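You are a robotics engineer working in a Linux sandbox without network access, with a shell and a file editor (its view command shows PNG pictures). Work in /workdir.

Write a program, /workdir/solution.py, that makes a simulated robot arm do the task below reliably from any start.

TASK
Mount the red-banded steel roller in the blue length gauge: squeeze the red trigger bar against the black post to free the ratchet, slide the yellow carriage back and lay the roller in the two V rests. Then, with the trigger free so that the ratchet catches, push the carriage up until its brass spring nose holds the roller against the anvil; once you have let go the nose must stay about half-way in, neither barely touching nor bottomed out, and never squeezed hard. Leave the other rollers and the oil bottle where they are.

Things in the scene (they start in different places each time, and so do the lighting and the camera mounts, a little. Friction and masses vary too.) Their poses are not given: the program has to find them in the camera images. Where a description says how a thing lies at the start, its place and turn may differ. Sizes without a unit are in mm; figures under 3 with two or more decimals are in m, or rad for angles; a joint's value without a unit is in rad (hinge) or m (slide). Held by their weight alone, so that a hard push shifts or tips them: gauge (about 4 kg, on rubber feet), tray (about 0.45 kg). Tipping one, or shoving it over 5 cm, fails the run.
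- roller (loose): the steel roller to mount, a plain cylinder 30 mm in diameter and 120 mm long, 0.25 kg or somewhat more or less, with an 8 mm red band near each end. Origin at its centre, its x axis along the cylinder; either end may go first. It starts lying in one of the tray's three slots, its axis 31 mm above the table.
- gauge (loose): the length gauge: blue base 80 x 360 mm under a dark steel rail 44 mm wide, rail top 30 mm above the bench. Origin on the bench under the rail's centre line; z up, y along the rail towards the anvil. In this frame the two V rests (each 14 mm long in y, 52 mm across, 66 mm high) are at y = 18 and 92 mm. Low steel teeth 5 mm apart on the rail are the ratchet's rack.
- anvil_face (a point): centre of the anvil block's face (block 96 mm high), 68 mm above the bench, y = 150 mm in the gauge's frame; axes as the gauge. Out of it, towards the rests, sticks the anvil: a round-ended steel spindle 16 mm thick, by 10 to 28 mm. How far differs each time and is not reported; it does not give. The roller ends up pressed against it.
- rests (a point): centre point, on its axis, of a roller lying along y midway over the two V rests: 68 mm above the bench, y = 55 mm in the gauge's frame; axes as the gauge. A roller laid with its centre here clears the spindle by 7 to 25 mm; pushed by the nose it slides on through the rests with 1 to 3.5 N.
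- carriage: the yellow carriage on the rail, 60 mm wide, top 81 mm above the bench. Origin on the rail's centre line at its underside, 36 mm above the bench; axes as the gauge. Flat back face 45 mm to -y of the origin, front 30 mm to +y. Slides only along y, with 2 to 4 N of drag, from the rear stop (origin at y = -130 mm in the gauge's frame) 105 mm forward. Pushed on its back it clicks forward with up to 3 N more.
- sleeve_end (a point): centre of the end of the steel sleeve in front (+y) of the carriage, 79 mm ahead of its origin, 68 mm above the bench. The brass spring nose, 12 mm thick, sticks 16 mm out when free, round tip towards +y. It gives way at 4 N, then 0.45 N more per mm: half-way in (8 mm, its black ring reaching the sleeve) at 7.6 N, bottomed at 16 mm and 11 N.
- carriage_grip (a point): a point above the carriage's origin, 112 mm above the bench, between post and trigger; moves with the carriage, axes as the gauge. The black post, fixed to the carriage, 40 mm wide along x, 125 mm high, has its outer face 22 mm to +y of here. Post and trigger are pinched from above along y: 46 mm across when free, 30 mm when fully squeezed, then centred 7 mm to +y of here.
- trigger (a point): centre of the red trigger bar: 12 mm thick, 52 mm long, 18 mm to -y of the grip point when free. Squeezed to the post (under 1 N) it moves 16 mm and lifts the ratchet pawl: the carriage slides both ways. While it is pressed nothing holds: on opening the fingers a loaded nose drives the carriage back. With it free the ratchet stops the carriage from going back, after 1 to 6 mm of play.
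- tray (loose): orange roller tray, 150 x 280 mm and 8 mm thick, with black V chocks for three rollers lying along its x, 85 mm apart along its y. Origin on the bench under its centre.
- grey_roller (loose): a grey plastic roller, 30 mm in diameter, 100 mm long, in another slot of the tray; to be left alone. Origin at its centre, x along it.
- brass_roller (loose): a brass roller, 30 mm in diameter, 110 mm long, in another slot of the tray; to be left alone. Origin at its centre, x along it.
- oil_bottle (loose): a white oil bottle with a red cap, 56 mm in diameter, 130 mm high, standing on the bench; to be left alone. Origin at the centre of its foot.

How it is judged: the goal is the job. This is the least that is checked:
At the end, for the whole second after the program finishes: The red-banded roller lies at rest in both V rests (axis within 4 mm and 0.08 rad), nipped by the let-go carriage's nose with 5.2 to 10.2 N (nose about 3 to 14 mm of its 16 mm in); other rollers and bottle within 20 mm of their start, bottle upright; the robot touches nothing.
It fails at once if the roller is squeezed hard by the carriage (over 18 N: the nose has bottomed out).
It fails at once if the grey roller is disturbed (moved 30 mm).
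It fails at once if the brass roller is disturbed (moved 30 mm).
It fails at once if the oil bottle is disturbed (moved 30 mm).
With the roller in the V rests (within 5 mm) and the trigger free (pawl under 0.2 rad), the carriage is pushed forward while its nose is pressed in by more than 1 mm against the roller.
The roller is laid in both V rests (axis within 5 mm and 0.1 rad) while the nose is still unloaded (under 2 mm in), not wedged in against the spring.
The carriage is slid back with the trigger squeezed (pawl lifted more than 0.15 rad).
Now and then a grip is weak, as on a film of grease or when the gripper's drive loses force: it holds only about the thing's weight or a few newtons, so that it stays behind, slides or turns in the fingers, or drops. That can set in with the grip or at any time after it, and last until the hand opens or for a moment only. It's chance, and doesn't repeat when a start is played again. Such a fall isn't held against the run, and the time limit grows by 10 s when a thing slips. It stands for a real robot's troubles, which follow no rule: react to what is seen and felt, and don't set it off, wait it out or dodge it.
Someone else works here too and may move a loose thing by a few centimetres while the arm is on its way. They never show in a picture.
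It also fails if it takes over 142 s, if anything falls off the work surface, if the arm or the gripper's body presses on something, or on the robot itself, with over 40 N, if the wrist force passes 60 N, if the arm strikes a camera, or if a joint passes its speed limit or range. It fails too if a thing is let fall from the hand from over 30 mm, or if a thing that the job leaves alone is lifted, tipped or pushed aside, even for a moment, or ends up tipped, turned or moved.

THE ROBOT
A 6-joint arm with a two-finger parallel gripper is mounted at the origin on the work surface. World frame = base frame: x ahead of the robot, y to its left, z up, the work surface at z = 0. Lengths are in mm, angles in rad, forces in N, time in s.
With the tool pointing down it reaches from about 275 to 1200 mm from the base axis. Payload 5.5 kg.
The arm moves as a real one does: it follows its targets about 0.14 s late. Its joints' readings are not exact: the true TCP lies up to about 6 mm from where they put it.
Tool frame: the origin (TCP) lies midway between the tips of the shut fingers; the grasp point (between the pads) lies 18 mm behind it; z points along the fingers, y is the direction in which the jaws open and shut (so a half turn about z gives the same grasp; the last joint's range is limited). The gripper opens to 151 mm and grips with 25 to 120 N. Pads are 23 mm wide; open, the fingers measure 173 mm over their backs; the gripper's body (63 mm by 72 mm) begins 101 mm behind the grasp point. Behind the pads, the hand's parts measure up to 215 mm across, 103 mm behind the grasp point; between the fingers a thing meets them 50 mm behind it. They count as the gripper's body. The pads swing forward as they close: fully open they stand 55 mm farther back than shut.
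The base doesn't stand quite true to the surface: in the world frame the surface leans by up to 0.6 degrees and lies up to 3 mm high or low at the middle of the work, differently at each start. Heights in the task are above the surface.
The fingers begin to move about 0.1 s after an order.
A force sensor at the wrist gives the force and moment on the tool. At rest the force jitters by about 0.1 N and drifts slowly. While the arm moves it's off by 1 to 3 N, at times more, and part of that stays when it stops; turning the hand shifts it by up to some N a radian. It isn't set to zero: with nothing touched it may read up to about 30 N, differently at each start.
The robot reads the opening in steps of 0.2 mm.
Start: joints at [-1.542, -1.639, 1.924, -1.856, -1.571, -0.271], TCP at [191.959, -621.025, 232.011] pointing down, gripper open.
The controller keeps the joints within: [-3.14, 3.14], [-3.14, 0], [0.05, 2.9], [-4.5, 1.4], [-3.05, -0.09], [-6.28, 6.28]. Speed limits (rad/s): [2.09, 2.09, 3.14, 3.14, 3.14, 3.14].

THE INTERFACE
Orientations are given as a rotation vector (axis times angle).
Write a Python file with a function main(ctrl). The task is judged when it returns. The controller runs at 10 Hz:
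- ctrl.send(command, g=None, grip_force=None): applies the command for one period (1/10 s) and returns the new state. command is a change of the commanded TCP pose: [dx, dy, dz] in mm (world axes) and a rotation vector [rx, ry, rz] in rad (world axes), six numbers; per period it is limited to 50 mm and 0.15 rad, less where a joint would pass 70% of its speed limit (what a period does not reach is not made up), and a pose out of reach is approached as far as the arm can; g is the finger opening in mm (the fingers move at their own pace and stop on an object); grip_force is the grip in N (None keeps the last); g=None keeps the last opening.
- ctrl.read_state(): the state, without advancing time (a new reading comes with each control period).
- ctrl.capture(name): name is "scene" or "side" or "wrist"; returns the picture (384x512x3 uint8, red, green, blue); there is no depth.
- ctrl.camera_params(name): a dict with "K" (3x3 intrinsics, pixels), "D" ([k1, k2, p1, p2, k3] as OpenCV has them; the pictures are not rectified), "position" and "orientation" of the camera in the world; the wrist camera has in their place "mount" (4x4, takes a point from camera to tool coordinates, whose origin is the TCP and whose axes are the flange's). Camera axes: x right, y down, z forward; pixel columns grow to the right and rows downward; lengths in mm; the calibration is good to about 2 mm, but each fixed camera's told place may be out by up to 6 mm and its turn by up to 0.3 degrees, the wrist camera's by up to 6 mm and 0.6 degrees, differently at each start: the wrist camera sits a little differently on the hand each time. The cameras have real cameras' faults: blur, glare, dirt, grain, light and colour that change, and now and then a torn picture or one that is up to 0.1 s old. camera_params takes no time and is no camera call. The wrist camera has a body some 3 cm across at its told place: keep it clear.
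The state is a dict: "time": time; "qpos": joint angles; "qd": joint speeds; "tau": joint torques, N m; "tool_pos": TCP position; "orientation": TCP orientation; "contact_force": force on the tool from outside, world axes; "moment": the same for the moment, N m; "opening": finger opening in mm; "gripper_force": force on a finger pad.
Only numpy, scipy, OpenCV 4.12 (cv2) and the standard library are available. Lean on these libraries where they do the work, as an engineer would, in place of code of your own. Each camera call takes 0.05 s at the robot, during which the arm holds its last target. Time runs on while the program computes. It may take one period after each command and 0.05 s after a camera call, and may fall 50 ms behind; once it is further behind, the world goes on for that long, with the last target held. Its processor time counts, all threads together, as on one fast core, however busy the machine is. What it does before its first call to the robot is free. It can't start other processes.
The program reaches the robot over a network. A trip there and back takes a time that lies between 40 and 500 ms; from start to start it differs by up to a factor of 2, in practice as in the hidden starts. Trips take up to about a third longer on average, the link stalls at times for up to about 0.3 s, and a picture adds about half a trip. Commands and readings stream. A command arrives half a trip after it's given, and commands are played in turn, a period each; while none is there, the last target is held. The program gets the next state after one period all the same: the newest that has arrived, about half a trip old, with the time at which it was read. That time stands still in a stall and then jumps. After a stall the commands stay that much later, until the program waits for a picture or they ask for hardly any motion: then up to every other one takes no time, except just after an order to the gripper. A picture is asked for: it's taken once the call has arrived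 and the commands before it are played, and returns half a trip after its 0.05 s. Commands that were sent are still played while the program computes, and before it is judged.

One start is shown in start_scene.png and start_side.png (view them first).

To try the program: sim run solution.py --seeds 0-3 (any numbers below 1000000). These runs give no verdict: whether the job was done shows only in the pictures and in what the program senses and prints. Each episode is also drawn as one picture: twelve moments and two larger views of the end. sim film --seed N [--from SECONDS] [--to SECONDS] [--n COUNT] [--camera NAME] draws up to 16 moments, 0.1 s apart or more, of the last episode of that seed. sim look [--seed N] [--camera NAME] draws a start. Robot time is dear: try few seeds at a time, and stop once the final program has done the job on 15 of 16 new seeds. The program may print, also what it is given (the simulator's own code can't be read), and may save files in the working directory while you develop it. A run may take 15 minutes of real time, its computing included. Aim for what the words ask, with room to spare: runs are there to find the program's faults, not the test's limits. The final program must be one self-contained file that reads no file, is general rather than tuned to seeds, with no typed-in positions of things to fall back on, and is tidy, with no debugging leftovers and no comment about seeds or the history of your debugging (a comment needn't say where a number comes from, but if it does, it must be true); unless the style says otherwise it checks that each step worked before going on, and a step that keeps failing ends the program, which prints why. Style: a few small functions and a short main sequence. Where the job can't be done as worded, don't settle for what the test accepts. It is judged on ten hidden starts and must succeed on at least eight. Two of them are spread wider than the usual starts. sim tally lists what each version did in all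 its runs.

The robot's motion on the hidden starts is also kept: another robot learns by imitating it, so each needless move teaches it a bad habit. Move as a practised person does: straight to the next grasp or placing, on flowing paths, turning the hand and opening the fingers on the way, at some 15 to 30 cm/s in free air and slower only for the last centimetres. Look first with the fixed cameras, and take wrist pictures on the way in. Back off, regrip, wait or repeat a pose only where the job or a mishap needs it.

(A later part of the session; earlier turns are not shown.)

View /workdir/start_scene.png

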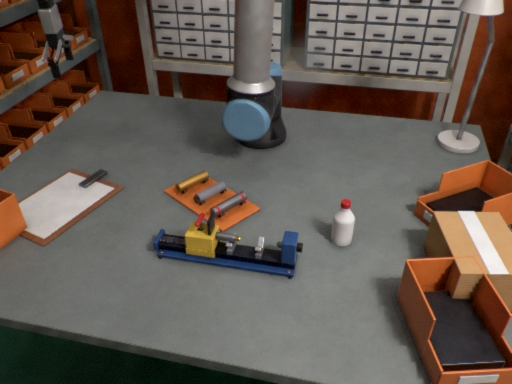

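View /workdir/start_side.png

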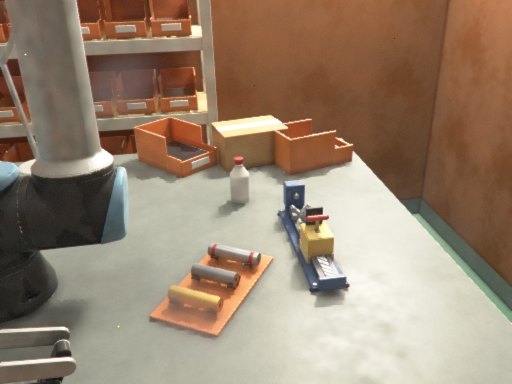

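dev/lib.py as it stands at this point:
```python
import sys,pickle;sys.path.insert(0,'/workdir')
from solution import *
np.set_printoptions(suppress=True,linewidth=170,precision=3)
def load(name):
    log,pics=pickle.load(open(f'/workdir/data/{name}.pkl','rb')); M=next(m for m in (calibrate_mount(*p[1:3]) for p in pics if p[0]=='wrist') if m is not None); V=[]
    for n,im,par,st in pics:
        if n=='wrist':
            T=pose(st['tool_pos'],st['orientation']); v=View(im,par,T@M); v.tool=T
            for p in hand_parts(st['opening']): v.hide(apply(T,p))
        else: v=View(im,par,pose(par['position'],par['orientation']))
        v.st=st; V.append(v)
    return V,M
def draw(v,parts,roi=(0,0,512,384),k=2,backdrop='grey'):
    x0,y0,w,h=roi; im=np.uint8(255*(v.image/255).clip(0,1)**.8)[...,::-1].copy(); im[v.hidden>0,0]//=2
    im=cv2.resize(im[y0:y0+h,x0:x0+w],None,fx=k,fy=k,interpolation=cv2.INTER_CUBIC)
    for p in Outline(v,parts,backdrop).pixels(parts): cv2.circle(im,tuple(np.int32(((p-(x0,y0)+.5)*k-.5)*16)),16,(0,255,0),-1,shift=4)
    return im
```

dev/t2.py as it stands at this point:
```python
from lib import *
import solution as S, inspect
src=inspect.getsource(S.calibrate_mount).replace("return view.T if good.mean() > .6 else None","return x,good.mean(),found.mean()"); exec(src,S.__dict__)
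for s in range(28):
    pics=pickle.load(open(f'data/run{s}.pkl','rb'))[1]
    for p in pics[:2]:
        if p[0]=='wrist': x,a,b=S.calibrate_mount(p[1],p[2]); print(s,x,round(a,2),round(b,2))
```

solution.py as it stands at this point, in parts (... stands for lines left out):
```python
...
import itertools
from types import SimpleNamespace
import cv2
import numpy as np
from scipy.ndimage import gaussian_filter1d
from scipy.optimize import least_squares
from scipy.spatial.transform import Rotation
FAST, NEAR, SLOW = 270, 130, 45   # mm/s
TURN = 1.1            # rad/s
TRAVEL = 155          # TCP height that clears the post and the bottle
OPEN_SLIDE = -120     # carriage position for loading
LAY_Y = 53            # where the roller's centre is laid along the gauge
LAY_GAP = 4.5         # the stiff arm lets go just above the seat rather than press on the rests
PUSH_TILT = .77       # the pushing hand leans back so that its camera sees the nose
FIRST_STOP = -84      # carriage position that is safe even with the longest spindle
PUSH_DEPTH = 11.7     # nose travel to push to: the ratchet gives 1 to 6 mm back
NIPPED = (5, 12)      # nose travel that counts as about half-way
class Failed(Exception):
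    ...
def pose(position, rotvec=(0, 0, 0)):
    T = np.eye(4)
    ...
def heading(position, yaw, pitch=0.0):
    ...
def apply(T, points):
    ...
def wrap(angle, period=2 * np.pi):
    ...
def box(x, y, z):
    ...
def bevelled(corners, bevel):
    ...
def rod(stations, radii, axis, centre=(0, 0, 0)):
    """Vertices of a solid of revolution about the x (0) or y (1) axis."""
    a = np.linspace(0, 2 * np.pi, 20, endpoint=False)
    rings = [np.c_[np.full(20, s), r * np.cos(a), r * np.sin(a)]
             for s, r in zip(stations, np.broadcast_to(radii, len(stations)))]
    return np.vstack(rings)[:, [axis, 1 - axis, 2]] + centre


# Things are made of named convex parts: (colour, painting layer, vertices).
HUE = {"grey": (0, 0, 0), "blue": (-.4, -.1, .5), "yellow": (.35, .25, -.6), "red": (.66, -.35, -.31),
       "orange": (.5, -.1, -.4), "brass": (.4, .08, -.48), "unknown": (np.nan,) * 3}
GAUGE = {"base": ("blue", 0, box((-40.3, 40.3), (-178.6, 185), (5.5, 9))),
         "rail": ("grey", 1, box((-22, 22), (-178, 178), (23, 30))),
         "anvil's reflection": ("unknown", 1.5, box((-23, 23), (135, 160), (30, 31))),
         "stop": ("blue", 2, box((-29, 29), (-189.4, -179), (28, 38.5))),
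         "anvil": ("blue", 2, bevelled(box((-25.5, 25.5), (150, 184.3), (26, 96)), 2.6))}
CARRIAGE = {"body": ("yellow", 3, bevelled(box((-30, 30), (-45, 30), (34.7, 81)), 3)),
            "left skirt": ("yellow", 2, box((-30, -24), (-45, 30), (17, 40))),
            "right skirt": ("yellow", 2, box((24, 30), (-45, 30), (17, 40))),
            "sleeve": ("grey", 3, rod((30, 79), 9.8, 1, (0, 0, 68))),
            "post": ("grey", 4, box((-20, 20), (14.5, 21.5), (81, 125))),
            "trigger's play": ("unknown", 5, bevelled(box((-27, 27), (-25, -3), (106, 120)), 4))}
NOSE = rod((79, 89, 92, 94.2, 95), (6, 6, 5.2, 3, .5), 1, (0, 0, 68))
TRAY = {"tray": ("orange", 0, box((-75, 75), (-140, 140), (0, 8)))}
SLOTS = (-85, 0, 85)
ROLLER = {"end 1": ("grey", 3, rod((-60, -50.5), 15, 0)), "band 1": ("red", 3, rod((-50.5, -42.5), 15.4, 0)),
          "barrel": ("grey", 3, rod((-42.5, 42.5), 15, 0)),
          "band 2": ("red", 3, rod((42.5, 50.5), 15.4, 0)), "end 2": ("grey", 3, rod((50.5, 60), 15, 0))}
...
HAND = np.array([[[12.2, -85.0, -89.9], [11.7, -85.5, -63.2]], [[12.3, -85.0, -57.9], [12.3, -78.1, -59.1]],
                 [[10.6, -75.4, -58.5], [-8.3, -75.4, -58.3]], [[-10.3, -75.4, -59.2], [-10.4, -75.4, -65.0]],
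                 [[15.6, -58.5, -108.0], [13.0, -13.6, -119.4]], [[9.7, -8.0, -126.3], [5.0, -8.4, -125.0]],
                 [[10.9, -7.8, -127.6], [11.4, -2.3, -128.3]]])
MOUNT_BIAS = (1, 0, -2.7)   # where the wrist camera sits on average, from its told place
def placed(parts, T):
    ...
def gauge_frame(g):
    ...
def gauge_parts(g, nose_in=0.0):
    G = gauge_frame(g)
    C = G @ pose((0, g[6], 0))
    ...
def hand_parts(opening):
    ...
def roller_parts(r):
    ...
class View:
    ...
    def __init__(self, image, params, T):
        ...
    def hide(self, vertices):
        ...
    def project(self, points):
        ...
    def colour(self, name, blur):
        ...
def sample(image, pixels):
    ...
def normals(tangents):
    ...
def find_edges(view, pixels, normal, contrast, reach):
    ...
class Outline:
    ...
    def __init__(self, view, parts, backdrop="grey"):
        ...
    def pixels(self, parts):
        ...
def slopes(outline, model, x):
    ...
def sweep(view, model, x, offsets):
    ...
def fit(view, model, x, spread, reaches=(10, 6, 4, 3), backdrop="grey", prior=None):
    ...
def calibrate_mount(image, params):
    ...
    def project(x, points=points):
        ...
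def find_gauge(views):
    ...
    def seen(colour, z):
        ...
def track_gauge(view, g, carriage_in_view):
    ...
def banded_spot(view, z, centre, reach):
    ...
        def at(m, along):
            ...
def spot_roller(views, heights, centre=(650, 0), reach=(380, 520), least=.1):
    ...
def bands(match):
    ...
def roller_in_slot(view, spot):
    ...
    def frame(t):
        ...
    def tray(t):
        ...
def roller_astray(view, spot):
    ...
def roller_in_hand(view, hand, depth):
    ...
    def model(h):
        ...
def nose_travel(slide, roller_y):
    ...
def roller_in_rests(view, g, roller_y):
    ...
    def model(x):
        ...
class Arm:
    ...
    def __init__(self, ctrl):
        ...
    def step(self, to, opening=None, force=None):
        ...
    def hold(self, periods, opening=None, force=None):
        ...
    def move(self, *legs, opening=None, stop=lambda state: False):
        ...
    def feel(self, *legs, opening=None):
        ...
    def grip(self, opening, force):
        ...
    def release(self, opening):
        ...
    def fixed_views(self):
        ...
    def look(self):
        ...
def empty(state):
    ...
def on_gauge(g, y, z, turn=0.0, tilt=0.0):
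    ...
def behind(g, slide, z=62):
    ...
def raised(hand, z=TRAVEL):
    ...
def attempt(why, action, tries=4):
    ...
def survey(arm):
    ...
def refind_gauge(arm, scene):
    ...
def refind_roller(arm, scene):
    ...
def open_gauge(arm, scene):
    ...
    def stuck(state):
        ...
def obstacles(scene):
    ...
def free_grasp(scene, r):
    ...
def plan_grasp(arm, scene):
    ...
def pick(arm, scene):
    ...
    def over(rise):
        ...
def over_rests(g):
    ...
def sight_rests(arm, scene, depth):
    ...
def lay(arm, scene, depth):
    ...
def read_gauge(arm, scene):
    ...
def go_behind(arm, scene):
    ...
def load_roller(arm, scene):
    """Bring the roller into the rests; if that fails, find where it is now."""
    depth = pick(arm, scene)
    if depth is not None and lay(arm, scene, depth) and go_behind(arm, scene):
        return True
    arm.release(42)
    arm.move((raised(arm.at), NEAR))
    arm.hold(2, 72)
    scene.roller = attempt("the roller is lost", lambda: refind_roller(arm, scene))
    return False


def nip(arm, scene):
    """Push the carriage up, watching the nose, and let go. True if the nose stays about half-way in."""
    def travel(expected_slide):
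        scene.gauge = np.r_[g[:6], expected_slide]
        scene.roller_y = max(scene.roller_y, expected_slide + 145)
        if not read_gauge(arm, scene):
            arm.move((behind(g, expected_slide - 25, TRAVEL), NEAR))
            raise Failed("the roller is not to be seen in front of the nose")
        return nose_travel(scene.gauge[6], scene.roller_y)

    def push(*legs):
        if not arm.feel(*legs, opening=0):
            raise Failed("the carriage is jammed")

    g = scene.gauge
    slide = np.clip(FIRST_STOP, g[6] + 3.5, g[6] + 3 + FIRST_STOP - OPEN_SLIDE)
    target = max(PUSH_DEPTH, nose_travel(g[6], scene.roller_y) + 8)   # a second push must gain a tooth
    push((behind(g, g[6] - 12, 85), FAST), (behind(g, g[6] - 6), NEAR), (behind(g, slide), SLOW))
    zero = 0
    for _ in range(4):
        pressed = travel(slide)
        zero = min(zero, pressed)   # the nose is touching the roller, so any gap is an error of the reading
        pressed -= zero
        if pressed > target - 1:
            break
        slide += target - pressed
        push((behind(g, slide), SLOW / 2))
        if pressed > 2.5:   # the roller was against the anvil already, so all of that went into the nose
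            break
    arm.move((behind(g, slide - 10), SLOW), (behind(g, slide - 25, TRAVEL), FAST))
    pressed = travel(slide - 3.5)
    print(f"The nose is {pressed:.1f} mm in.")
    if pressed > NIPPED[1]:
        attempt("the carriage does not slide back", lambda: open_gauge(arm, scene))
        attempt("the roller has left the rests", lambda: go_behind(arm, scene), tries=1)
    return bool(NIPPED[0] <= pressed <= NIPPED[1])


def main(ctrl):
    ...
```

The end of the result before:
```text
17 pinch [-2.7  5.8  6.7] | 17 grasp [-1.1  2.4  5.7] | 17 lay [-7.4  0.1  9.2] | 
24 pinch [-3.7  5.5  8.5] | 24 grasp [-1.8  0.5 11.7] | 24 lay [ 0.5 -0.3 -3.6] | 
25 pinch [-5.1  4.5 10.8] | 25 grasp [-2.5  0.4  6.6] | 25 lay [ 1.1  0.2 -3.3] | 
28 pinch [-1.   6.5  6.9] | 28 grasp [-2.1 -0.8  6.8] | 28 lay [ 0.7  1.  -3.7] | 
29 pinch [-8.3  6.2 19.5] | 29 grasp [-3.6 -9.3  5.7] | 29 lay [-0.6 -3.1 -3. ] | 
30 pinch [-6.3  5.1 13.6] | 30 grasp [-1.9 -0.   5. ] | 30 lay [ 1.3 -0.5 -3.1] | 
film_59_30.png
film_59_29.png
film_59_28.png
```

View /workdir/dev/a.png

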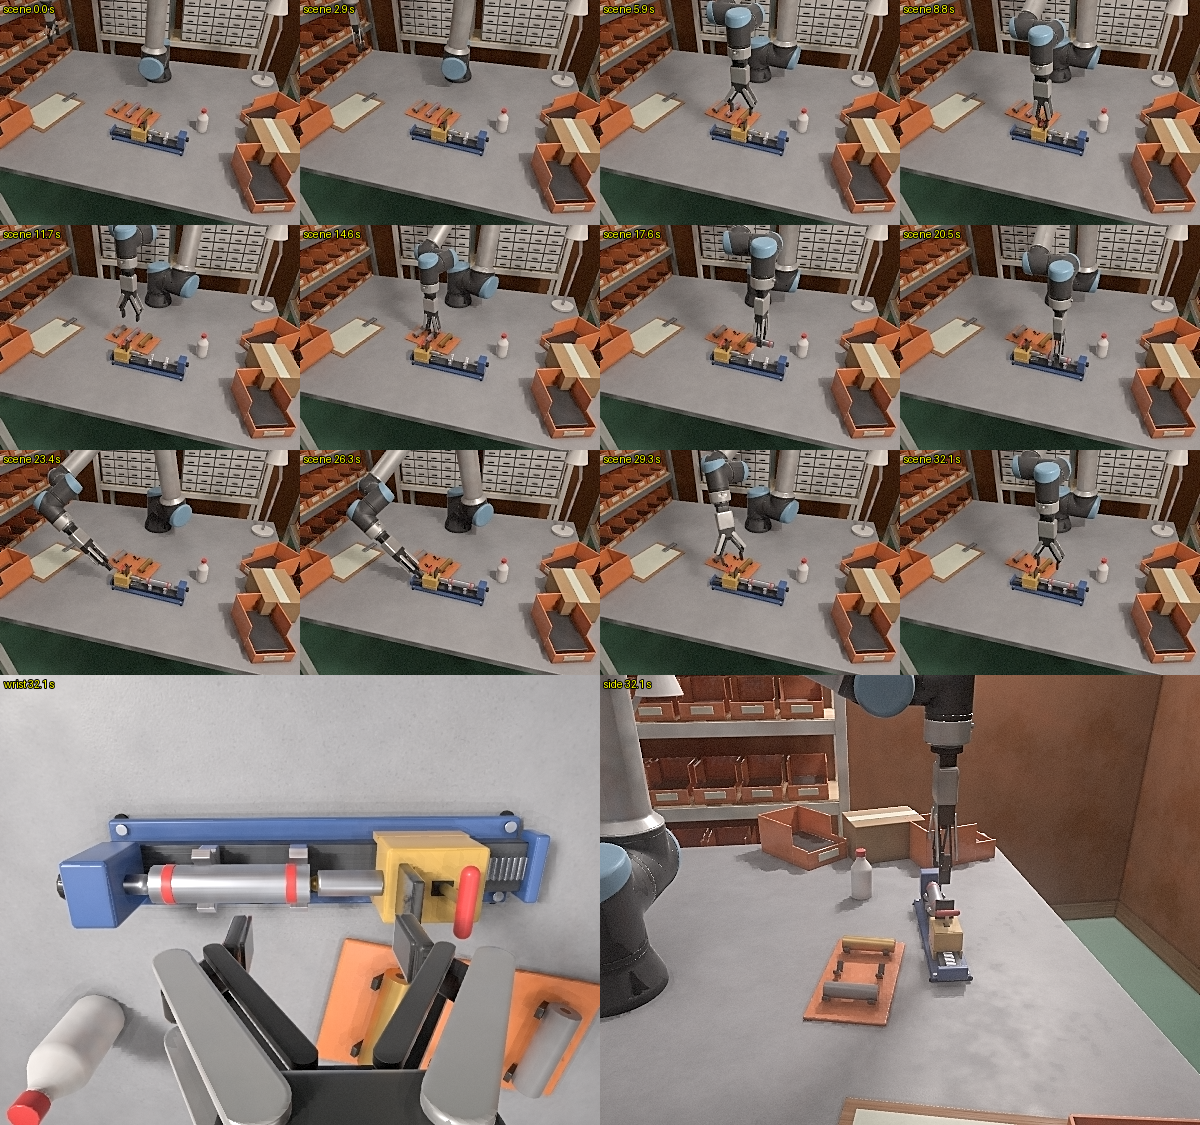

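```bash
cd /workdir; grep in_slot dev/last.log; cat > dev/t2.py <<'E'
from lib import *
for s in list(range(20,31))+[17]:
    V,M=load(f'run{s}'); W=[v for v in V if hasattr(v,'tool') and v.st['opening']<140]
    g=track_gauge(W[0],find_gauge([v for v in V if not hasattr(v,'tool')][:2]),True); v=W[1]
    r,T=roller_in_slot(v,spot_roller([v],[g[2]+31],v.st['tool_pos'][:2],(110,110)))
    log,_=pickle.load(open(f'data/run{s}.pkl','rb')); L=[l[2] for l in log if l[2]['tool_pos'][2]<35]
    F=np.array([l['contact_force'] for l in L]); d=(F-F[0])@v.tool[:3,:3]; i=np.abs(d[:,1]).argmax()
    print(s,'Fy %.1f at opening %.1f'%(d[i,1],L[i]['opening']),'slot',apply(np.linalg.inv(T),r[:3]).round(1),[round(l['opening']) for l,x in zip(L,d) if abs(x[1])>2.5][:3])
E
python3 dev/t2.py
```

```text
    roller_in_slot [2.761, 87.104, -27.085, -0.057] tray:0.97
    roller_in_slot [1.912, -0.691, -0.692] band 1:0.50 band 2:0.64
    roller_in_slot [-1.193, -80.828, -31.643, -0.012] tray:0.97
    roller_in_slot [0.621, -0.673, -0.954] band 1:0.95 band 2:0.96
    roller_in_slot [4.975, 0.17, -30.117, -0.043] tray:0.96
    roller_in_slot [0.841, 0.033, -1.134] band 1:0.91 band 2:0.88
    roller_in_slot [-1.203, -82.929, -34.504, -0.054] tray:0.97
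    roller_in_slot [-0.332, -0.223, -1.119] band 1:0.78 band 2:0.88
    roller_in_slot [-6.488, 0.817, -28.762, -0.017] tray:0.97
    roller_in_slot [-1.33, -0.304, -0.889] band 1:0.81 band 2:0.80
    roller_in_slot [2.06, 84.562, -34.166, -0.026] tray:0.97
    roller_in_slot [0.669, 0.511, -1.034] band 1:0.92 band 2:0.96
20 Fy -2.2 at opening 28.5 slot [  1.3 -84.8  30.8] []
21 Fy 1.1 at opening 28.3 slot [ 3.4 85.2 30.8] []
22 Fy -1.0 at opening 28.5 slot [ -1.6 -85.3  30.8] []
23 Fy -3.5 at opening 28.5 slot [ -1.2 -84.7  30.8] [28, 28, 28]
24 Fy -0.6 at opening 28.5 slot [ 1.8 84.6 30.7] []
25 Fy -1.7 at opening 28.3 slot [-4.1  0.  30.7] []
26 Fy -2.3 at opening 28.3 slot [ 0.5 85.  30.8] []
27 Fy -0.7 at opening 28.1 slot [  0.7 -85.   30.7] []
28 Fy -1.6 at opening 28.1 slot [ 0.8 84.9 30.7] []
29 Fy 12.0 at opening 29.2 slot [ 5.2 -0.2 30.7] [29]
30 Fy 0.7 at opening 28.3 slot [ -1.4 -84.7  30.7] []
17 Fy -2.7 at opening 28.1 slot [ -0.9 -85.3  30.8] [28, 28, 28]
```

```bash
cd /workdir; python3 - <<'E'
s=open('solution.py').read()
s=s.replace('''    arm.release(42)
''','''    arm.release(max(42, arm.state["opening"] + 10))   # no wider, beside whatever the roller lies next to
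''')
a=s.index("def nip(arm"); b=s.index("def main")
s=s[:a]+'''def read_nose(arm, scene, slide):
    """Nose travel, with the carriage expected at `slide`."""
    scene.gauge = np.r_[scene.gauge[:6], slide]
    scene.roller_y = max(scene.roller_y, slide + 145)
    if not read_gauge(arm, scene):
        arm.move((behind(scene.gauge, slide - 25, TRAVEL), NEAR))
        raise Failed("the roller is not to be seen in front of the nose")
    return nose_travel(scene.gauge[6], scene.roller_y)


def push(arm, *legs):
    if not arm.feel(*legs, opening=0):
        raise Failed("the carriage is jammed")


def nip(arm, scene):
    """Push the carriage up, watching the nose, and let go. True if the nose stays about half-way in."""
    g, zero = scene.gauge, 0
    target = max(PUSH_DEPTH, nose_travel(g[6], scene.roller_y) + 8)   # a second push must gain a tooth
    slide = np.clip(FIRST_STOP, g[6] + 3.5, g[6] + 3 + FIRST_STOP - OPEN_SLIDE)
    push(arm, (behind(g, g[6] - 12, 85), FAST), (behind(g, g[6] - 6), NEAR), (behind(g, slide), SLOW))
    for _ in range(4):
        reading = read_nose(arm, scene, slide)
        zero = min(zero, reading)   # the nose is touching the roller, so any gap is an error of the reading
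        pressed = reading - zero
        if pressed > target - 1:
            break
        slide += target - pressed
        push(arm, (behind(g, slide), SLOW / 2))
        if reading > 2.5:   # the roller was against the anvil already, so all of that went into the nose
            break
    arm.move((behind(g, slide - 10), SLOW), (behind(g, slide - 25, TRAVEL), FAST))
    pressed = read_nose(arm, scene, slide - 3.5)
    print(f"The nose is {pressed:.1f} mm in.")
    if pressed > NIPPED[1]:
        attempt("the carriage does not slide back", lambda: open_gauge(arm, scene))
        attempt("the roller has left the rests", lambda: go_behind(arm, scene), tries=1)
    return bool(NIPPED[0] <= pressed <= NIPPED[1])


'''+s[b:]
s=s.replace('''"orange": (.5, -.1, -.4), "brass": (.4, .08, -.48), "unknown": (np.nan,) * 3}''','''"orange": (.5, -.1, -.4), "brass": (.4, .08, -.48), "unknown": (np.nan,) * 3}   # unknown: no edges used''')
open('solution.py','w').write(s)
E
awk 'length>120{print FILENAME": "FNR": "length}' solution.py; wc -l solution.py; grep -n "print\|seed" solution.py; sed -n '1,25p;285,335p' solution.py; sed -n '/^# -* the arm/,$p' solution.py | head -230
```

```bash
cd /workdir; sim run solution.py --seeds 100-107 | grep -v printed
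```

```text
752 solution.py
735:    print(f"The nose is {pressed:.1f} mm in.")
752:        print("Stopped:", why)
"""Mount the red-banded roller in the length gauge (lengths in mm, angles in rad).

The fixed cameras give rough poses; the wrist camera, calibrated on the robot's own fingers,
refines them by fitting the outlines of simple models, and measures the nose while it is pushed in.
"""
import itertools
from types import SimpleNamespace

import cv2
import numpy as np
from scipy.ndimage import gaussian_filter1d
from scipy.optimize import least_squares
from scipy.spatial.transform import Rotation

FAST, NEAR, SLOW = 270, 130, 45   # mm/s
TURN = 1.1            # rad/s
TRAVEL = 155          # TCP height that clears the post and the bottle
OPEN_SLIDE = -120     # carriage position for loading
LAY_Y = 53            # where the roller's centre is laid along the gauge
LAY_GAP = 4.5         # the stiff arm lets go just above the seat rather than press on the rests
PUSH_TILT = .77       # the pushing hand leans back so that its camera sees the nose
FIRST_STOP = -84      # carriage position that is safe even with the longest spindle
PUSH_DEPTH = 11.7     # nose travel to push to: the ratchet gives 1 to 6 mm back
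NIPPED = (5, 12)      # nose travel that counts as about half-way

def find_gauge(views):
    """Rough gauge pose from where the fixed cameras both see the carriage and the anvil block."""
    grid = np.stack(np.meshgrid(np.arange(250., 1100, 5), np.arange(-650., 650, 5)), -1)

    def seen(colour, z):
        points = np.dstack([grid, np.full(grid.shape[:2], z)])
        maps = [sample(v.colour(colour, 1.5), v.project(points)).clip(0, .6) for v in views]
        return cv2.GaussianBlur(np.min(maps, 0), (0, 0), 3)

    carriage = grid.reshape(-1, 2)[seen("yellow", 55).argmax()]
    within = abs(np.linalg.norm(grid - carriage, axis=2) - 245) < 75
    anvil = grid.reshape(-1, 2)[(seen("blue", 72) * within).argmax()]
    length = np.linalg.norm(anvil - carriage)
    axis = (anvil - carriage) / length
    g = np.r_[anvil - 166 * axis, 0, np.arctan2(-axis[0], axis[1]), 0, 0, 173 - length]
    for view in views:
        start = sweep(view, gauge_parts, g, {6: np.arange(-48, 49, 4)})
        found, match = fit(view, gauge_parts, start, (20, 20, 1, .1, .001, .001, 20))
        if min(match["base"], match["body"]) > .35:
            return found
    return None


def track_gauge(view, g, carriage_in_view):
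    """Gauge pose from a wrist picture, allowing for it having been shifted; None if unclear."""
    shifts = np.arange(-55, 56, 5)
    g = sweep(view, gauge_parts, g, {0: shifts, 1: shifts, 3: np.arange(-.25, .26, .05)})
    spread = (20, 20, .1, .1, .001, .001, .1)   # the anvil end alone tells too little about height and lean
    if carriage_in_view:
        g, spread = sweep(view, gauge_parts, g, {6: np.arange(-100, 101, 4)}), (20, 20, 8, .1, .003, .003, 10)
    g, match = fit(view, gauge_parts, g, spread, (12, 8, 5, 3, 3))
    return g if match["base"] > .3 and match["body" if carriage_in_view else "anvil"] > .5 else None


def banded_spot(view, z, centre, reach):
    """(score, roller) where the picture best shows two red bands on bare steel at height z."""
    cell, rim = 2.5, 24
    xs, ys = (np.arange(c - d, c + d, cell) for c, d in zip(centre, np.add(reach, rim * cell)))
    pixels = view.project(np.dstack(np.broadcast_arrays(xs[None], ys[:, None], z + 9.)))
    inside = (abs(pixels - (256, 192)) < (256, 192)).all(2)
    red, tinted = (sample(view.colour(name, .7), pixels) * inside for name in ("red", "any"))
    best = (-np.inf, None)
    for yaw in np.arange(0, np.pi, np.pi / 36):
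        c, s = np.cos(yaw), np.sin(yaw)
        dy, dx = np.mgrid[-4:5, -4:5] * cell
        kernel = np.exp(-((dx * c + dy * s) / 2.5) ** 2 - ((dy * c - dx * s) / 8) ** 2)
        band, steel = (cv2.filter2D(m, -1, kernel / kernel.sum()) for m in (red, tinted))

        def at(m, along):
            i, j = rim + round(along * s / cell), rim + round(along * c / cell)
            return m[i:i + len(ys) - 2 * rim, j:j + len(xs) - 2 * rim]
# ---------------------------------------------------------------- the arm

class Arm:
    """Moves the hand through poses (x, y, z, yaw, tilt); the camera is on the side yaw points to."""

    def __init__(self, ctrl):
        self.ctrl, self.state, self.mount = ctrl, ctrl.read_state(), None
        x_axis = Rotation.from_rotvec(self.state["orientation"]).apply((1, 0, 0))
        self.at = np.r_[self.state["tool_pos"], np.arctan2(x_axis[1], x_axis[0]), 0]

    def step(self, to, opening=None, force=None):
        old, new = (heading(p[:3], p[3], p[4])[:3, :3] for p in (self.at, to))
        turn = Rotation.from_matrix(new @ old.T).as_rotvec()
        self.state = self.ctrl.send(np.r_[to[:3] - self.at[:3], turn], opening, force)
        self.at = np.array(to)

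    def hold(self, periods, opening=None, force=None):
        for _ in range(periods):
            self.step(self.at, opening, force)

    def move(self, *legs, opening=None, stop=lambda state: False):
        """Flow through (pose, speed) legs with rounded corners; False if `stop` cut it short."""
        poses, times = [self.at], [0]
        for target, speed in legs:
            change = np.subtract(target, poses[-1])
            change[3] = wrap(change[3])
            poses.append(poses[-1] + change)
            times.append(times[-1] + max(np.linalg.norm(change[:3]) / speed, np.hypot(*change[3:]) / TURN, .01))
        ticks = np.arange(-2, np.ceil(times[-1] * 10) + 4) / 10
        path = [np.convolve(np.interp(ticks, times, axis), (.2, .3, .3, .2), "valid") for axis in np.transpose(poses)]
        for point in np.transpose(path):
            self.step(point, opening)
            if stop(self.state):
                return False
        return True

    def feel(self, *legs, opening=None):
        """Move, but on meeting an obstacle go back to the start and return False."""
        start, zero = self.at, np.array(self.state["contact_force"])
        if self.move(*legs, opening=opening, stop=lambda s: np.linalg.norm(s["contact_force"] - zero) > 22):
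            return True
        self.move((start, NEAR))
        return False

    def grip(self, opening, force):
        """Close the fingers and wait until they have stopped."""
        self.hold(4, opening, force)
        for _ in range(15):
            before = self.state
            self.hold(1)
            still = self.state["time"] > before["time"] and abs(self.state["opening"] - before["opening"]) < .5
            if still and (self.state["gripper_force"] > 1 or self.state["opening"] < opening + 2):
                return

    def release(self, opening):
        """Let the arm arrive, then open the fingers."""
        self.hold(1)
        self.hold(3, opening)

    def fixed_views(self):
        views = []
        for name in ("scene", "side"):
            params = self.ctrl.camera_params(name)
            views.append(View(self.ctrl.capture(name), params, pose(params["position"], params["orientation"])))
        return views

    def look(self):
        """A wrist picture, once the arm has caught up with its target."""
        self.hold(3)
        image = self.ctrl.capture("wrist")
        self.state = self.ctrl.read_state()
        tool = pose(self.state["tool_pos"], self.state["orientation"])
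        view = View(image, self.ctrl.camera_params("wrist"), tool @ self.mount)
        for part in hand_parts(self.state["opening"]):
            view.hide(apply(tool, part))
        return view


def empty(state):
    return state["opening"] < 22


def on_gauge(g, y, z, turn=0.0, tilt=0.0):
    """Hand pose over the rail's centre line."""
    return np.r_[apply(gauge_frame(g), (0, y, z)), g[3] + turn, tilt]


def behind(g, slide, z=62):
    """Hand pose whose shut fingertips touch the back of a carriage at `slide`."""
    return on_gauge(g, slide - 45 - 11.5 * np.cos(PUSH_TILT), z, np.pi / 2, PUSH_TILT)


def raised(hand, z=TRAVEL):
    return np.r_[hand[:2], z, hand[3:]]


# ---------------------------------------------------------------- the job

def attempt(why, action, tries=4):
    """Repeat `action` until it gives a result."""
    for _ in range(tries):
        result = action()
        if result is not None and result is not False:
            return result
    raise Failed(why)


def survey(arm):
    """What the fixed cameras show of the gauge and the roller; None if either is missing."""
    views = arm.fixed_views()
    gauge, roller = find_gauge(views), spot_roller(views, [31])
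    if gauge is None or roller is None:
        return None
    return SimpleNamespace(gauge=gauge, roller=roller, roller_y=LAY_Y, tray=None, slot=None)


def refind_gauge(arm, scene):
    """Ask the fixed cameras whether the gauge has been shifted out of the wrist camera's view."""
    rough = find_gauge(arm.fixed_views())
    if rough is not None and np.linalg.norm(rough[:2] - scene.gauge[:2]) > 20:
        scene.gauge[[0, 1, 3]] = rough[[0, 1, 3]]


def refind_roller(arm, scene):
    """Look for a lost roller, first under the hand and then all over the bench."""
    heights = scene.gauge[2] + np.array([15, 31, 68])
    r = spot_roller([arm.look()], heights, arm.at[:2], (200, 200), least=.25)
    return spot_roller(arm.fixed_views(), heights[1:] - 5) if r is None else r


def open_gauge(arm, scene):
    """Squeeze the trigger against the post and slide the carriage back."""
    arm.move((on_gauge(scene.gauge, scene.gauge[6] + 7, 160), FAST), opening=80)
    g = track_gauge(arm.look(), scene.gauge, carriage_in_view=True)
    if g is None:
        refind_gauge(arm, scene)
        return False
    scene.gauge, y = g, g[6] + 7
    if not arm.feel((on_gauge(g, y, 140), NEAR), (on_gauge(g, y, 110), NEAR), (on_gauge(g, y, 94), 2 * SLOW)):
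        return False
    arm.grip(26, 30)
    zero, rail = np.array(arm.state["contact_force"]), gauge_frame(g)[:3, 1]

    def stuck(state):
        return state["opening"] > 34 or (state["contact_force"] - zero) @ rail > 15

    squeezed = arm.state["gripper_force"] > 1 and not stuck(arm.state)
    slid = squeezed and arm.move((on_gauge(g, OPEN_SLIDE + 7, 94), NEAR), stop=stuck)
    arm.release(72)
    if slid:
        g[6] = OPEN_SLIDE
        return True
    arm.move((raised(arm.at), NEAR))
    return False


def obstacles(scene):
    """What the fingers must stay above, as (frame, x range, y range, top)."""
    G, slide = gauge_frame(scene.gauge), scene.gauge[6]
    blocks = [(G, (-900, 900), (-900, 900), 3), (G, (-42, 42), (-190, 186), 14), (G, (-31, 31), (-190, 186), 40),
              (G, (-27, 27), (10, 26), 67), (G, (-27, 27), (84, 100), 67), (G, (-27, 27), (120, 205), 97),
              (G, (-31, 31), (slide - 46, slide + 31), 126), (G, (-11, 11), (slide, slide + 96), 79)]
    if scene.tray is not None:
        blocks.append((scene.tray, (-77, 77), (-142, 142), 10))
        blocks += [(scene.tray, x, (y - 24, y + 24), 32) for y in SLOTS for x in ((-48, -28), (28, 48))]
        blocks += [(scene.tray, (-66, 66), (y - 17, y + 17), 47) for y in SLOTS if abs(y - scene.slot) > 40]
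    return blocks


def free_grasp(scene, r):
    """(how far up the pads, opening) for taking a stray roller without touching anything else."""
    for depth, opening in itertools.product((14, 10, 7, 4), (62, 48, 40)):
        half = np.vstack([box((-13, 0, 13), (16, opening / 2, opening / 2 + 11), (-depth,)),
                          box((-15, 15), (opening / 2 + 44,), (38 - depth,))])
        fingers = apply(heading(r[:3], r[3]), np.vstack([half, half * (1, -1, 1)]))
        if not any(x0 < x < x1 and y0 < y < y1 and z < top for frame, (x0, x1), (y0, y1), top in obstacles(scene)
                   for x, y, z in apply(np.linalg.inv(frame), fingers)):
            return depth, opening
    raise Failed("the dropped roller lies where the fingers cannot get round it")


def plan_grasp(arm, scene):
    """Measure the roller from above: (how far up the pads, opening), or None if it is not there or rolls."""
    bench, view = scene.gauge[2], arm.look()
    spot = spot_roller([view], [bench + 31], scene.roller[:2], (110, 110))
    found = None if spot is None else roller_in_slot(view, spot)
    if found is not None:
        scene.roller, scene.tray = found
        scene.slot = apply(np.linalg.inv(scene.tray), scene.roller[:3])[1]
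        return 17, 62
    seen = []
    for view in (view, arm.look()):
        spot = spot_roller([view], bench + np.array([15, 31, 50, 68]), scene.roller[:2], (110, 110))
        seen.append(None if spot is None else roller_astray(view, spot))
    if seen[0] is None or seen[1] is None or np.linalg.norm(seen[1][:2] - seen[0][:2]) > 3:
        return None
    scene.roller = np.r_[seen[1][:2], max(seen[1][2], bench + 14), seen[1][3], 0]
    return free_grasp(scene, scene.roller)


def pick(arm, scene):
    """Grasp the roller. Returns how far above the TCP it is held, or None."""
    def over(rise):
        r, midway = scene.roller, scene.gauge[3] + np.pi / 4   # of the two grasps, the one that turns the hand least
        return np.r_[r[:2], r[2] + rise, midway + wrap(r[3] - midway, np.pi), 0]

    arm.move((raised(arm.at), NEAR), (raised(over(0)), FAST), opening=72)
    plan = plan_grasp(arm, scene)
    if plan is None:
        return None
    depth, opening = plan
    if not arm.feel((raised(over(0), TRAVEL - 20), FAST), (over(45), FAST), (over(5), NEAR), (over(-depth), 2 * SLOW),
                    opening=opening):
        return None
    arm.grip(10, 30)
    return depth if not empty(arm.state) and arm.state["opening"] < 36 else None


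def over_rests(g):
    """Where the wrist camera sees the held roller and the anvil block together."""
    return on_gauge(g, 75, 112, np.pi / 2)


def sight_rests(arm, scene, depth):
    """Update the gauge and return how the roller sits in the hand; None if either is unclear."""
    view, hand = arm.look(), heading(arm.at[:3], arm.at[3])
    h = roller_in_hand(view, hand, depth)
    if h is None:
        return None
    view.hide(apply(hand @ heading(h[:3], 0, h[3]), rod((-62, 62), 17, 0)))
```

```text
seed 100: ran (30.64 s, 0.35 s of it while the program computed)
  peaks (forces smoothed over 0.04 s; joint_speed as a share of its limit): {'wrist_N': 12.32, 'joint_speed': 0.42}
    The nose is 9.7 mm in.
seed 101: ran (30.29 s, 0.33 s of it while the program computed)
  peaks (forces smoothed over 0.04 s; joint_speed as a share of its limit): {'wrist_N': 19.27, 'joint_speed': 0.37}
    The nose is 9.2 mm in.
seed 102: ran (32.75 s, 0.28 s of it while the program computed)
  peaks (forces smoothed over 0.04 s; joint_speed as a share of its limit): {'wrist_N': 12.2, 'joint_speed': 0.41}; upsets: ['gauge was moved 26 mm at 5.7 s']
    The nose is 9.2 mm in.
seed 103: ran (31.11 s, 0.34 s of it while the program computed)
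  peaks (forces smoothed over 0.04 s; joint_speed as a share of its limit): {'wrist_N': 13.1, 'joint_speed': 0.32}; upsets: ['gauge was moved 18 mm at 4.8 s']
    The nose is 8.8 mm in.
seed 104: ran (32.23 s, 0.39 s of it while the program computed)
  peaks (forces smoothed over 0.04 s; joint_speed as a share of its limit): {'wrist_N': 13.06, 'joint_speed': 0.38}
    The nose is 5.5 mm in.
seed 105: ran (35.13 s, 0.3 s of it while the program computed)
  peaks (forces smoothed over 0.04 s; joint_speed as a share of its limit): {'wrist_N': 16.49, 'joint_speed': 0.37}; upsets: ['gauge was moved 29 mm at 5.3 s']
    The nose is 4.8 mm in.
    The nose is 9.4 mm in.
seed 106: ran (30.57 s, 0.29 s of it while the program computed)
  peaks (forces smoothed over 0.04 s; joint_speed as a share of its limit): {'wrist_N': 14.25, 'joint_speed': 0.38}
    The nose is 9.4 mm in.
seed 107: ran (38.04 s, 0.35 s of it while the program computed)
  peaks (forces smoothed over 0.04 s; joint_speed as a share of its limit): {'wrist_N': 16.66, 'joint_speed': 0.33}
    The nose is 5.0 mm in.
    The nose is 9.5 mm in.
seed 100 drawn, picture: /workdir/pics/film_67_100.png
seed 101 drawn, picture: /workdir/pics/film_67_101.png
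seed 102 drawn, picture: /workdir/pics/film_67_102.png
seed 103 drawn, picture: /workdir/pics/film_67_103.png
seed 104 drawn, picture: /workdir/pics/film_67_104.png
seed 105 drawn, picture: /workdir/pics/film_67_105.png
seed 106 drawn, picture: /workdir/pics/film_67_106.png
seed 107 drawn, picture: /workdir/pics/film_67_107.png
8 run
```

```bash
cd /workdir && ls pics | tail -20 && python3 -c "
import cv2
im=cv2.imread('pics/film_67_100.png');print(im.shape)" && md5sum solution.py && sim tally | tail -20
```

View /workdir/pics/film_67_104.png

```text
film_53_27.png
film_59_17.png
film_59_24.png
film_59_25.png
film_59_28.png
film_59_29.png
film_59_30.png
film_67_100.png
film_67_101.png
film_67_102.png
film_67_103.png
film_67_104.png
film_67_105.png
film_67_106.png
film_67_107.png
look_1.png
look_2.png
look_3.png
look_4.png
part_0_1.png
(1125, 1200, 3)
f95687f3d0536de65c0b73dd72b31fea  solution.py
versions 1-5: 21 runs
version 6, dev/run.py: 1 runs, on seeds 1; peak wrist force 15 N, highest fall 0 mm, largest shift of a thing to be left alone 0 mm
version 7, dev/run.py: 4 runs, on seeds 0,2-4; peak wrist force 60 N, highest fall 0 mm, largest shift of a thing to be left alone 11 mm
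version 8, dev/run.py: 6 runs, on seeds 2,5-9; peak wrist force 16 N, highest fall 6 mm, largest shift of a thing to be left alone 6 mm
version 9, dev/run.py: 8 runs, on seeds 10-17; peak wrist force 60 N, highest fall 1 mm, largest shift of a thing to be left alone 3 mm
version 10, dev/run.py: 1 runs, on seeds 17; peak wrist force 59 N, highest fall 0 mm, largest shift of a thing to be left alone 1 mm
version 11, dev/run.py: 1 runs, on seeds 17; peak wrist force 14 N, highest fall 1 mm, largest shift of a thing to be left alone 1 mm
version 12, dev/run.py: 1 runs, on seeds 18; peak wrist force 15 N, highest fall 1 mm, largest shift of a thing to be left alone 0 mm
version 13, dev/run.py: 1 runs, on seeds 19; peak wrist force 16 N, highest fall 2 mm, largest shift of a thing to be left alone 0 mm
version 14, dev/run.py: 1 runs, on seeds 18; peak wrist force 14 N, highest fall 1 mm, largest shift of a thing to be left alone 0 mm
version 15, dev/run.py: 8 runs, on seeds 20-27; peak wrist force 17 N, highest fall 4 mm, largest shift of a thing to be left alone 3 mm
version 16, dev/run.py: 6 runs, on seeds 17,24-25,28-30; peak wrist force 22 N, highest fall 3 mm, largest shift of a thing to be left alone 3 mm
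version 17, solution.py as it stands: 8 runs, on seeds 100-107; peak wrist force 19 N, highest fall 3 mm, largest shift of a thing to be left alone 2 mm
```

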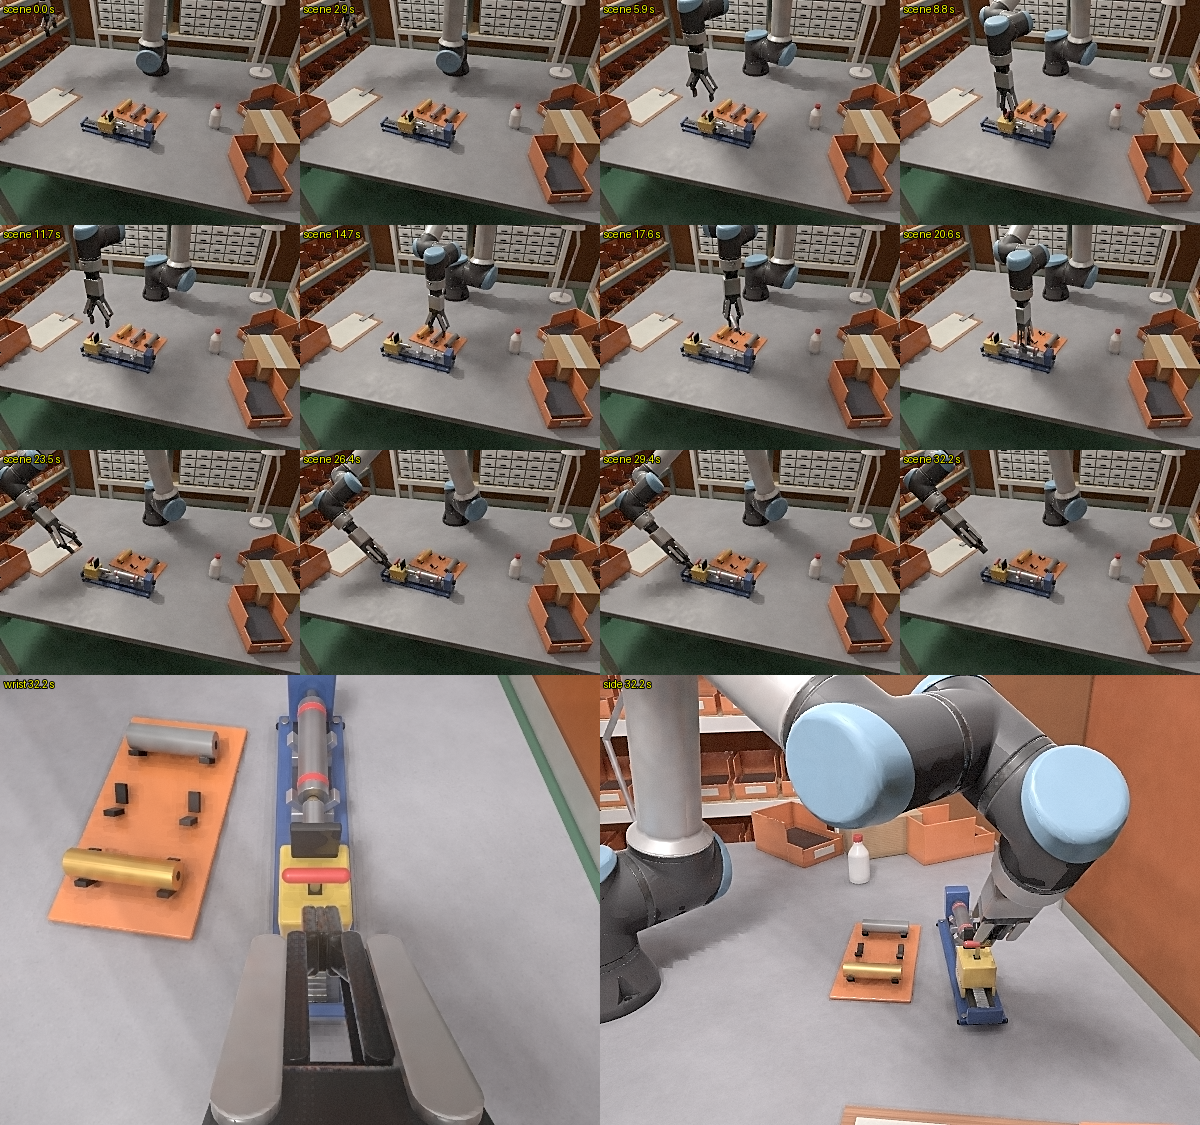

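```bash
cd /workdir && sim run solution.py --seeds 108-115 2>&1 | tail -70; sim tally | tail -2; ls pics | grep -E '_1[01][0-9]\.png'
```

```text
seed 108: ran (28.62 s, 0.29 s of it while the program computed)
  peaks (forces smoothed over 0.04 s; joint_speed as a share of its limit): {'wrist_N': 14.88, 'joint_speed': 0.46}; upsets: ['gauge was moved 27 mm at 5.1 s']
  printed:
    The nose is 7.4 mm in.
seed 109: ran (30.2 s, 0.29 s of it while the program computed)
  peaks (forces smoothed over 0.04 s; joint_speed as a share of its limit): {'wrist_N': 18.61, 'joint_speed': 0.39}
  printed:
    The nose is 10.1 mm in.
seed 110: ran (30.98 s, 0.33 s of it while the program computed)
  peaks (forces smoothed over 0.04 s; joint_speed as a share of its limit): {'wrist_N': 12.97, 'joint_speed': 0.36}
  printed:
    The nose is 6.4 mm in.
seed 111: ran (33.17 s, 0.28 s of it while the program computed)
  peaks (forces smoothed over 0.04 s; joint_speed as a share of its limit): {'wrist_N': 16.36, 'joint_speed': 0.34}
  printed:
    The nose is 9.1 mm in.
seed 112: ran (30.13 s, 0.37 s of it while the program computed)
  peaks (forces smoothed over 0.04 s; joint_speed as a share of its limit): {'wrist_N': 13.25, 'joint_speed': 0.4}
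  printed:
    The nose is 6.6 mm in.
seed 113: ran (31.37 s, 0.28 s of it while the program computed)
  peaks (forces smoothed over 0.04 s; joint_speed as a share of its limit): {'wrist_N': 14.56, 'joint_speed': 0.4}
  printed:
    The nose is 7.9 mm in.
seed 114: ran (30.22 s, 0.28 s of it while the program computed)
  peaks (forces smoothed over 0.04 s; joint_speed as a share of its limit): {'wrist_N': 17.53, 'joint_speed': 0.38}
  printed:
    The nose is 8.3 mm in.
seed 115: ran (30.4 s, 0.37 s of it while the program computed)
  peaks (forces smoothed over 0.04 s; joint_speed as a share of its limit): {'wrist_N': 15.53, 'joint_speed': 0.35}
  printed:
    The nose is 8.7 mm in.
seed 108 drawn, picture: /workdir/pics/film_75_108.png
seed 109 drawn, picture: /workdir/pics/film_75_109.png
seed 110 drawn, picture: /workdir/pics/film_75_110.png
seed 111 drawn, picture: /workdir/pics/film_75_111.png
seed 112 drawn, picture: /workdir/pics/film_75_112.png
seed 113 drawn, picture: /workdir/pics/film_75_113.png
seed 114 drawn, picture: /workdir/pics/film_75_114.png
seed 115 drawn, picture: /workdir/pics/film_75_115.png
8 run
version 16, dev/run.py: 6 runs, on seeds 17,24-25,28-30; peak wrist force 22 N, highest fall 3 mm, largest shift of a thing to be left alone 3 mm
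version 17, solution.py as it stands: 16 runs, on seeds 100-115; peak wrist force 19 N, highest fall 3 mm, largest shift of a thing to be left alone 2 mm
film_67_100.png
film_67_101.png
film_67_102.png
film_67_103.png
film_67_104.png
film_67_105.png
film_67_106.png
film_67_107.png
film_75_108.png
film_75_109.png
film_75_110.png
film_75_111.png
film_75_112.png
film_75_113.png
film_75_114.png
film_75_115.png
```

```bash
cd /workdir && python3 -c "
import cv2,glob,numpy as np
fs=sorted(glob.glob('pics/film_67_1*.png')+glob.glob('pics/film_75_1*.png'))
T=[]
for f in fs:
    im=cv2.imread(f)
    w=im[675:975,170:470]; s=im[825:1125,790:1090]
    t=np.hstack([w,s]).copy()
    cv2.putText(t,f[-7:-4],(4,22),0,.7,(0,0,255),2);T.append(t)
for k in range(2):
    U=T[8*k:8*k+8]
    cv2.imwrite(f'dev/ends{k}.png',np.vstack([np.hstack(U[i:i+2]) for i in range(0,8,2)]))
"
```

View /workdir/dev/ends0.png

View /workdir/dev/ends1.png

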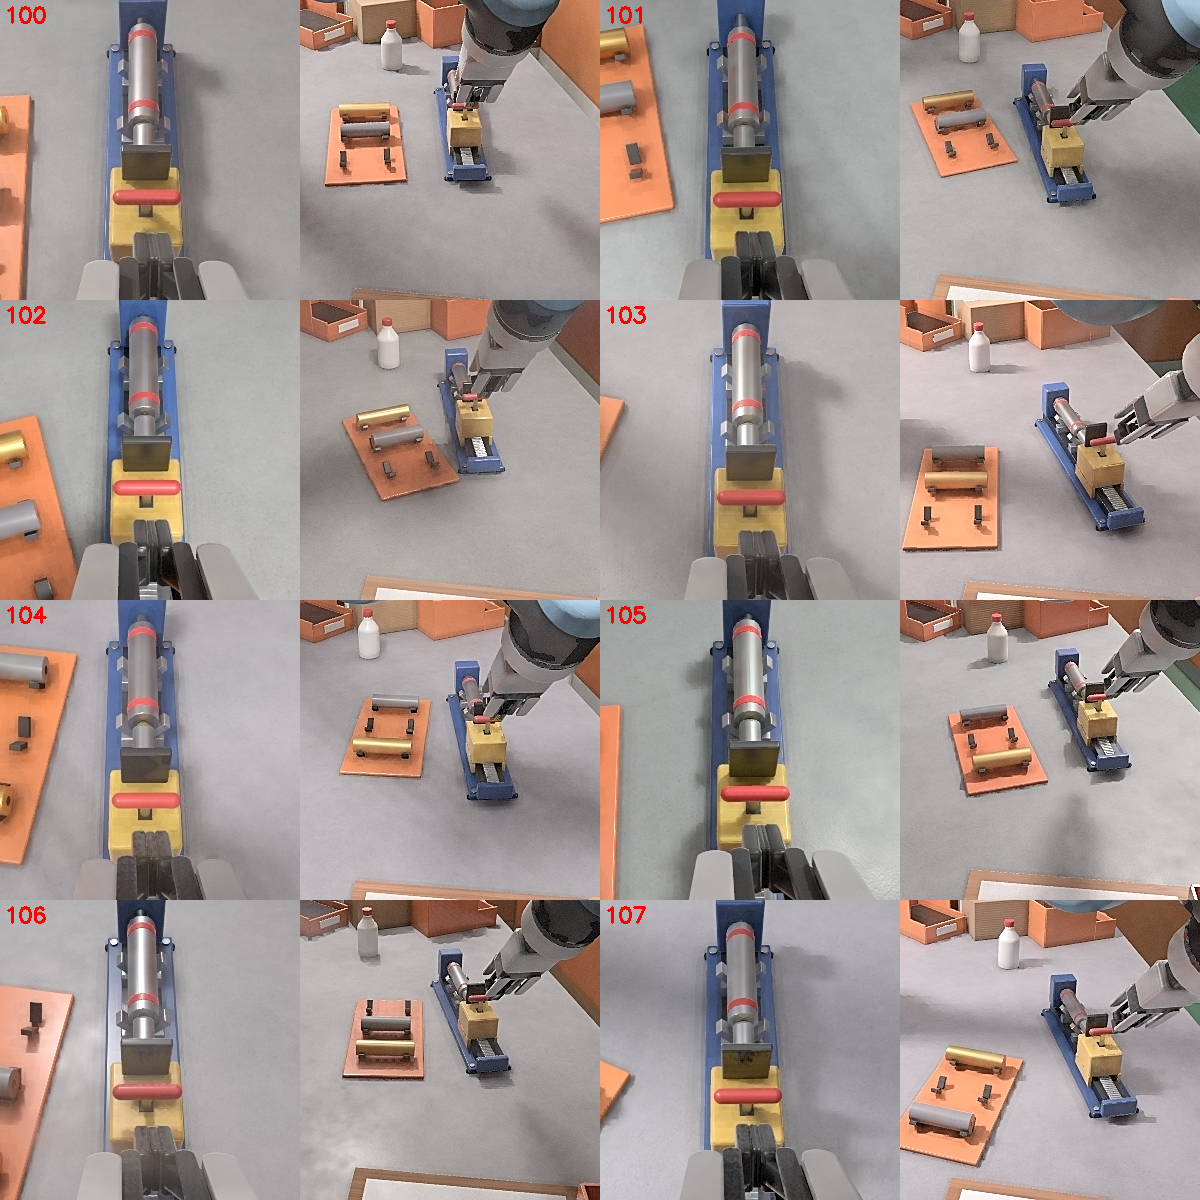

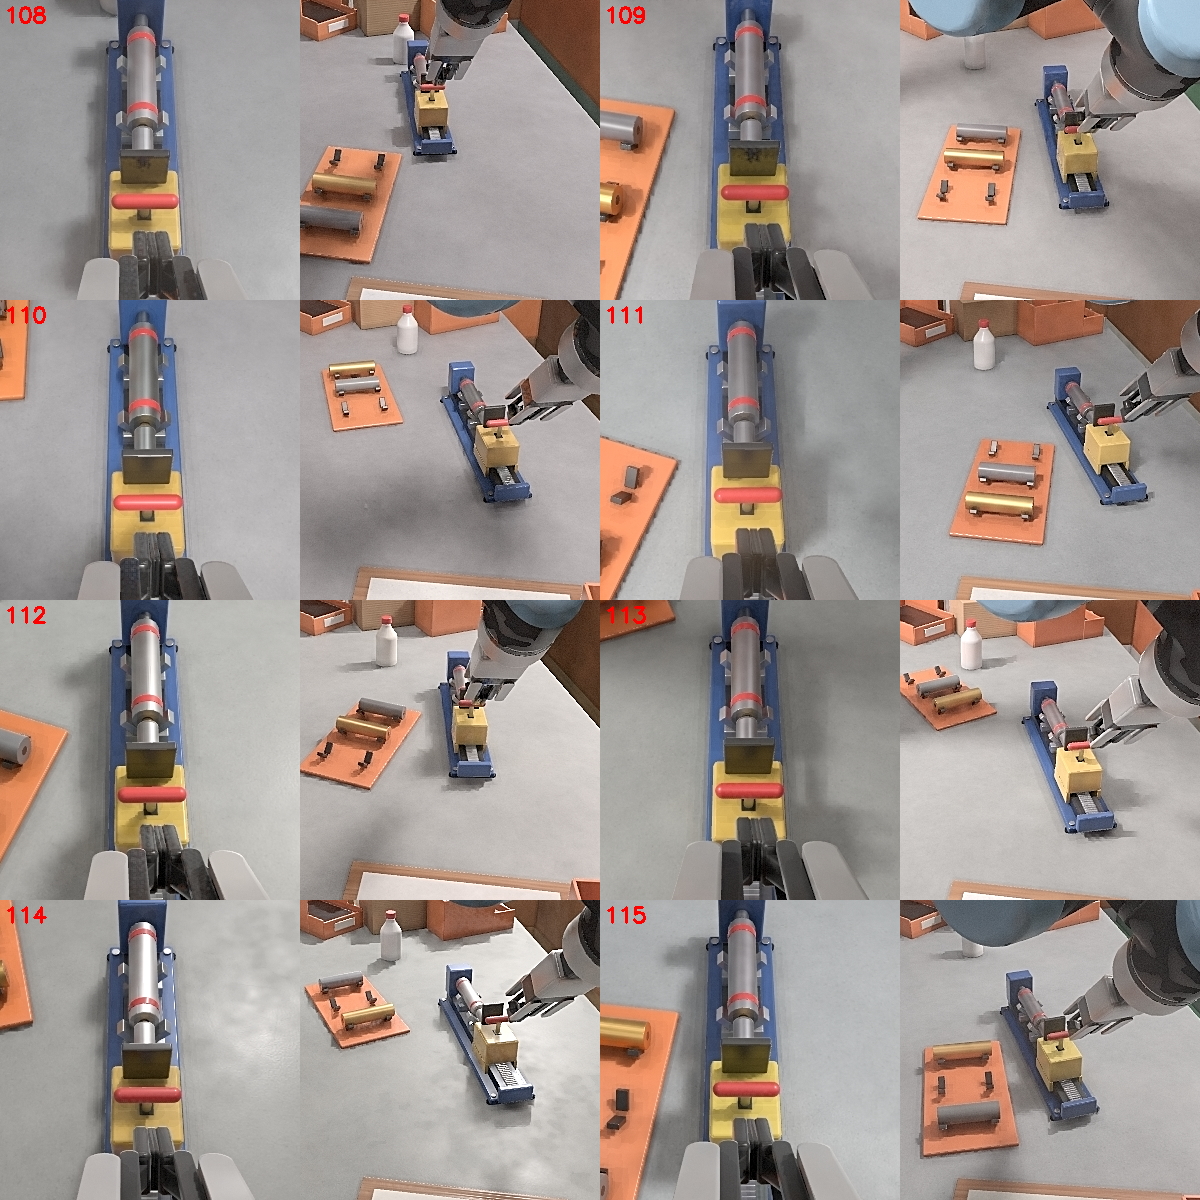

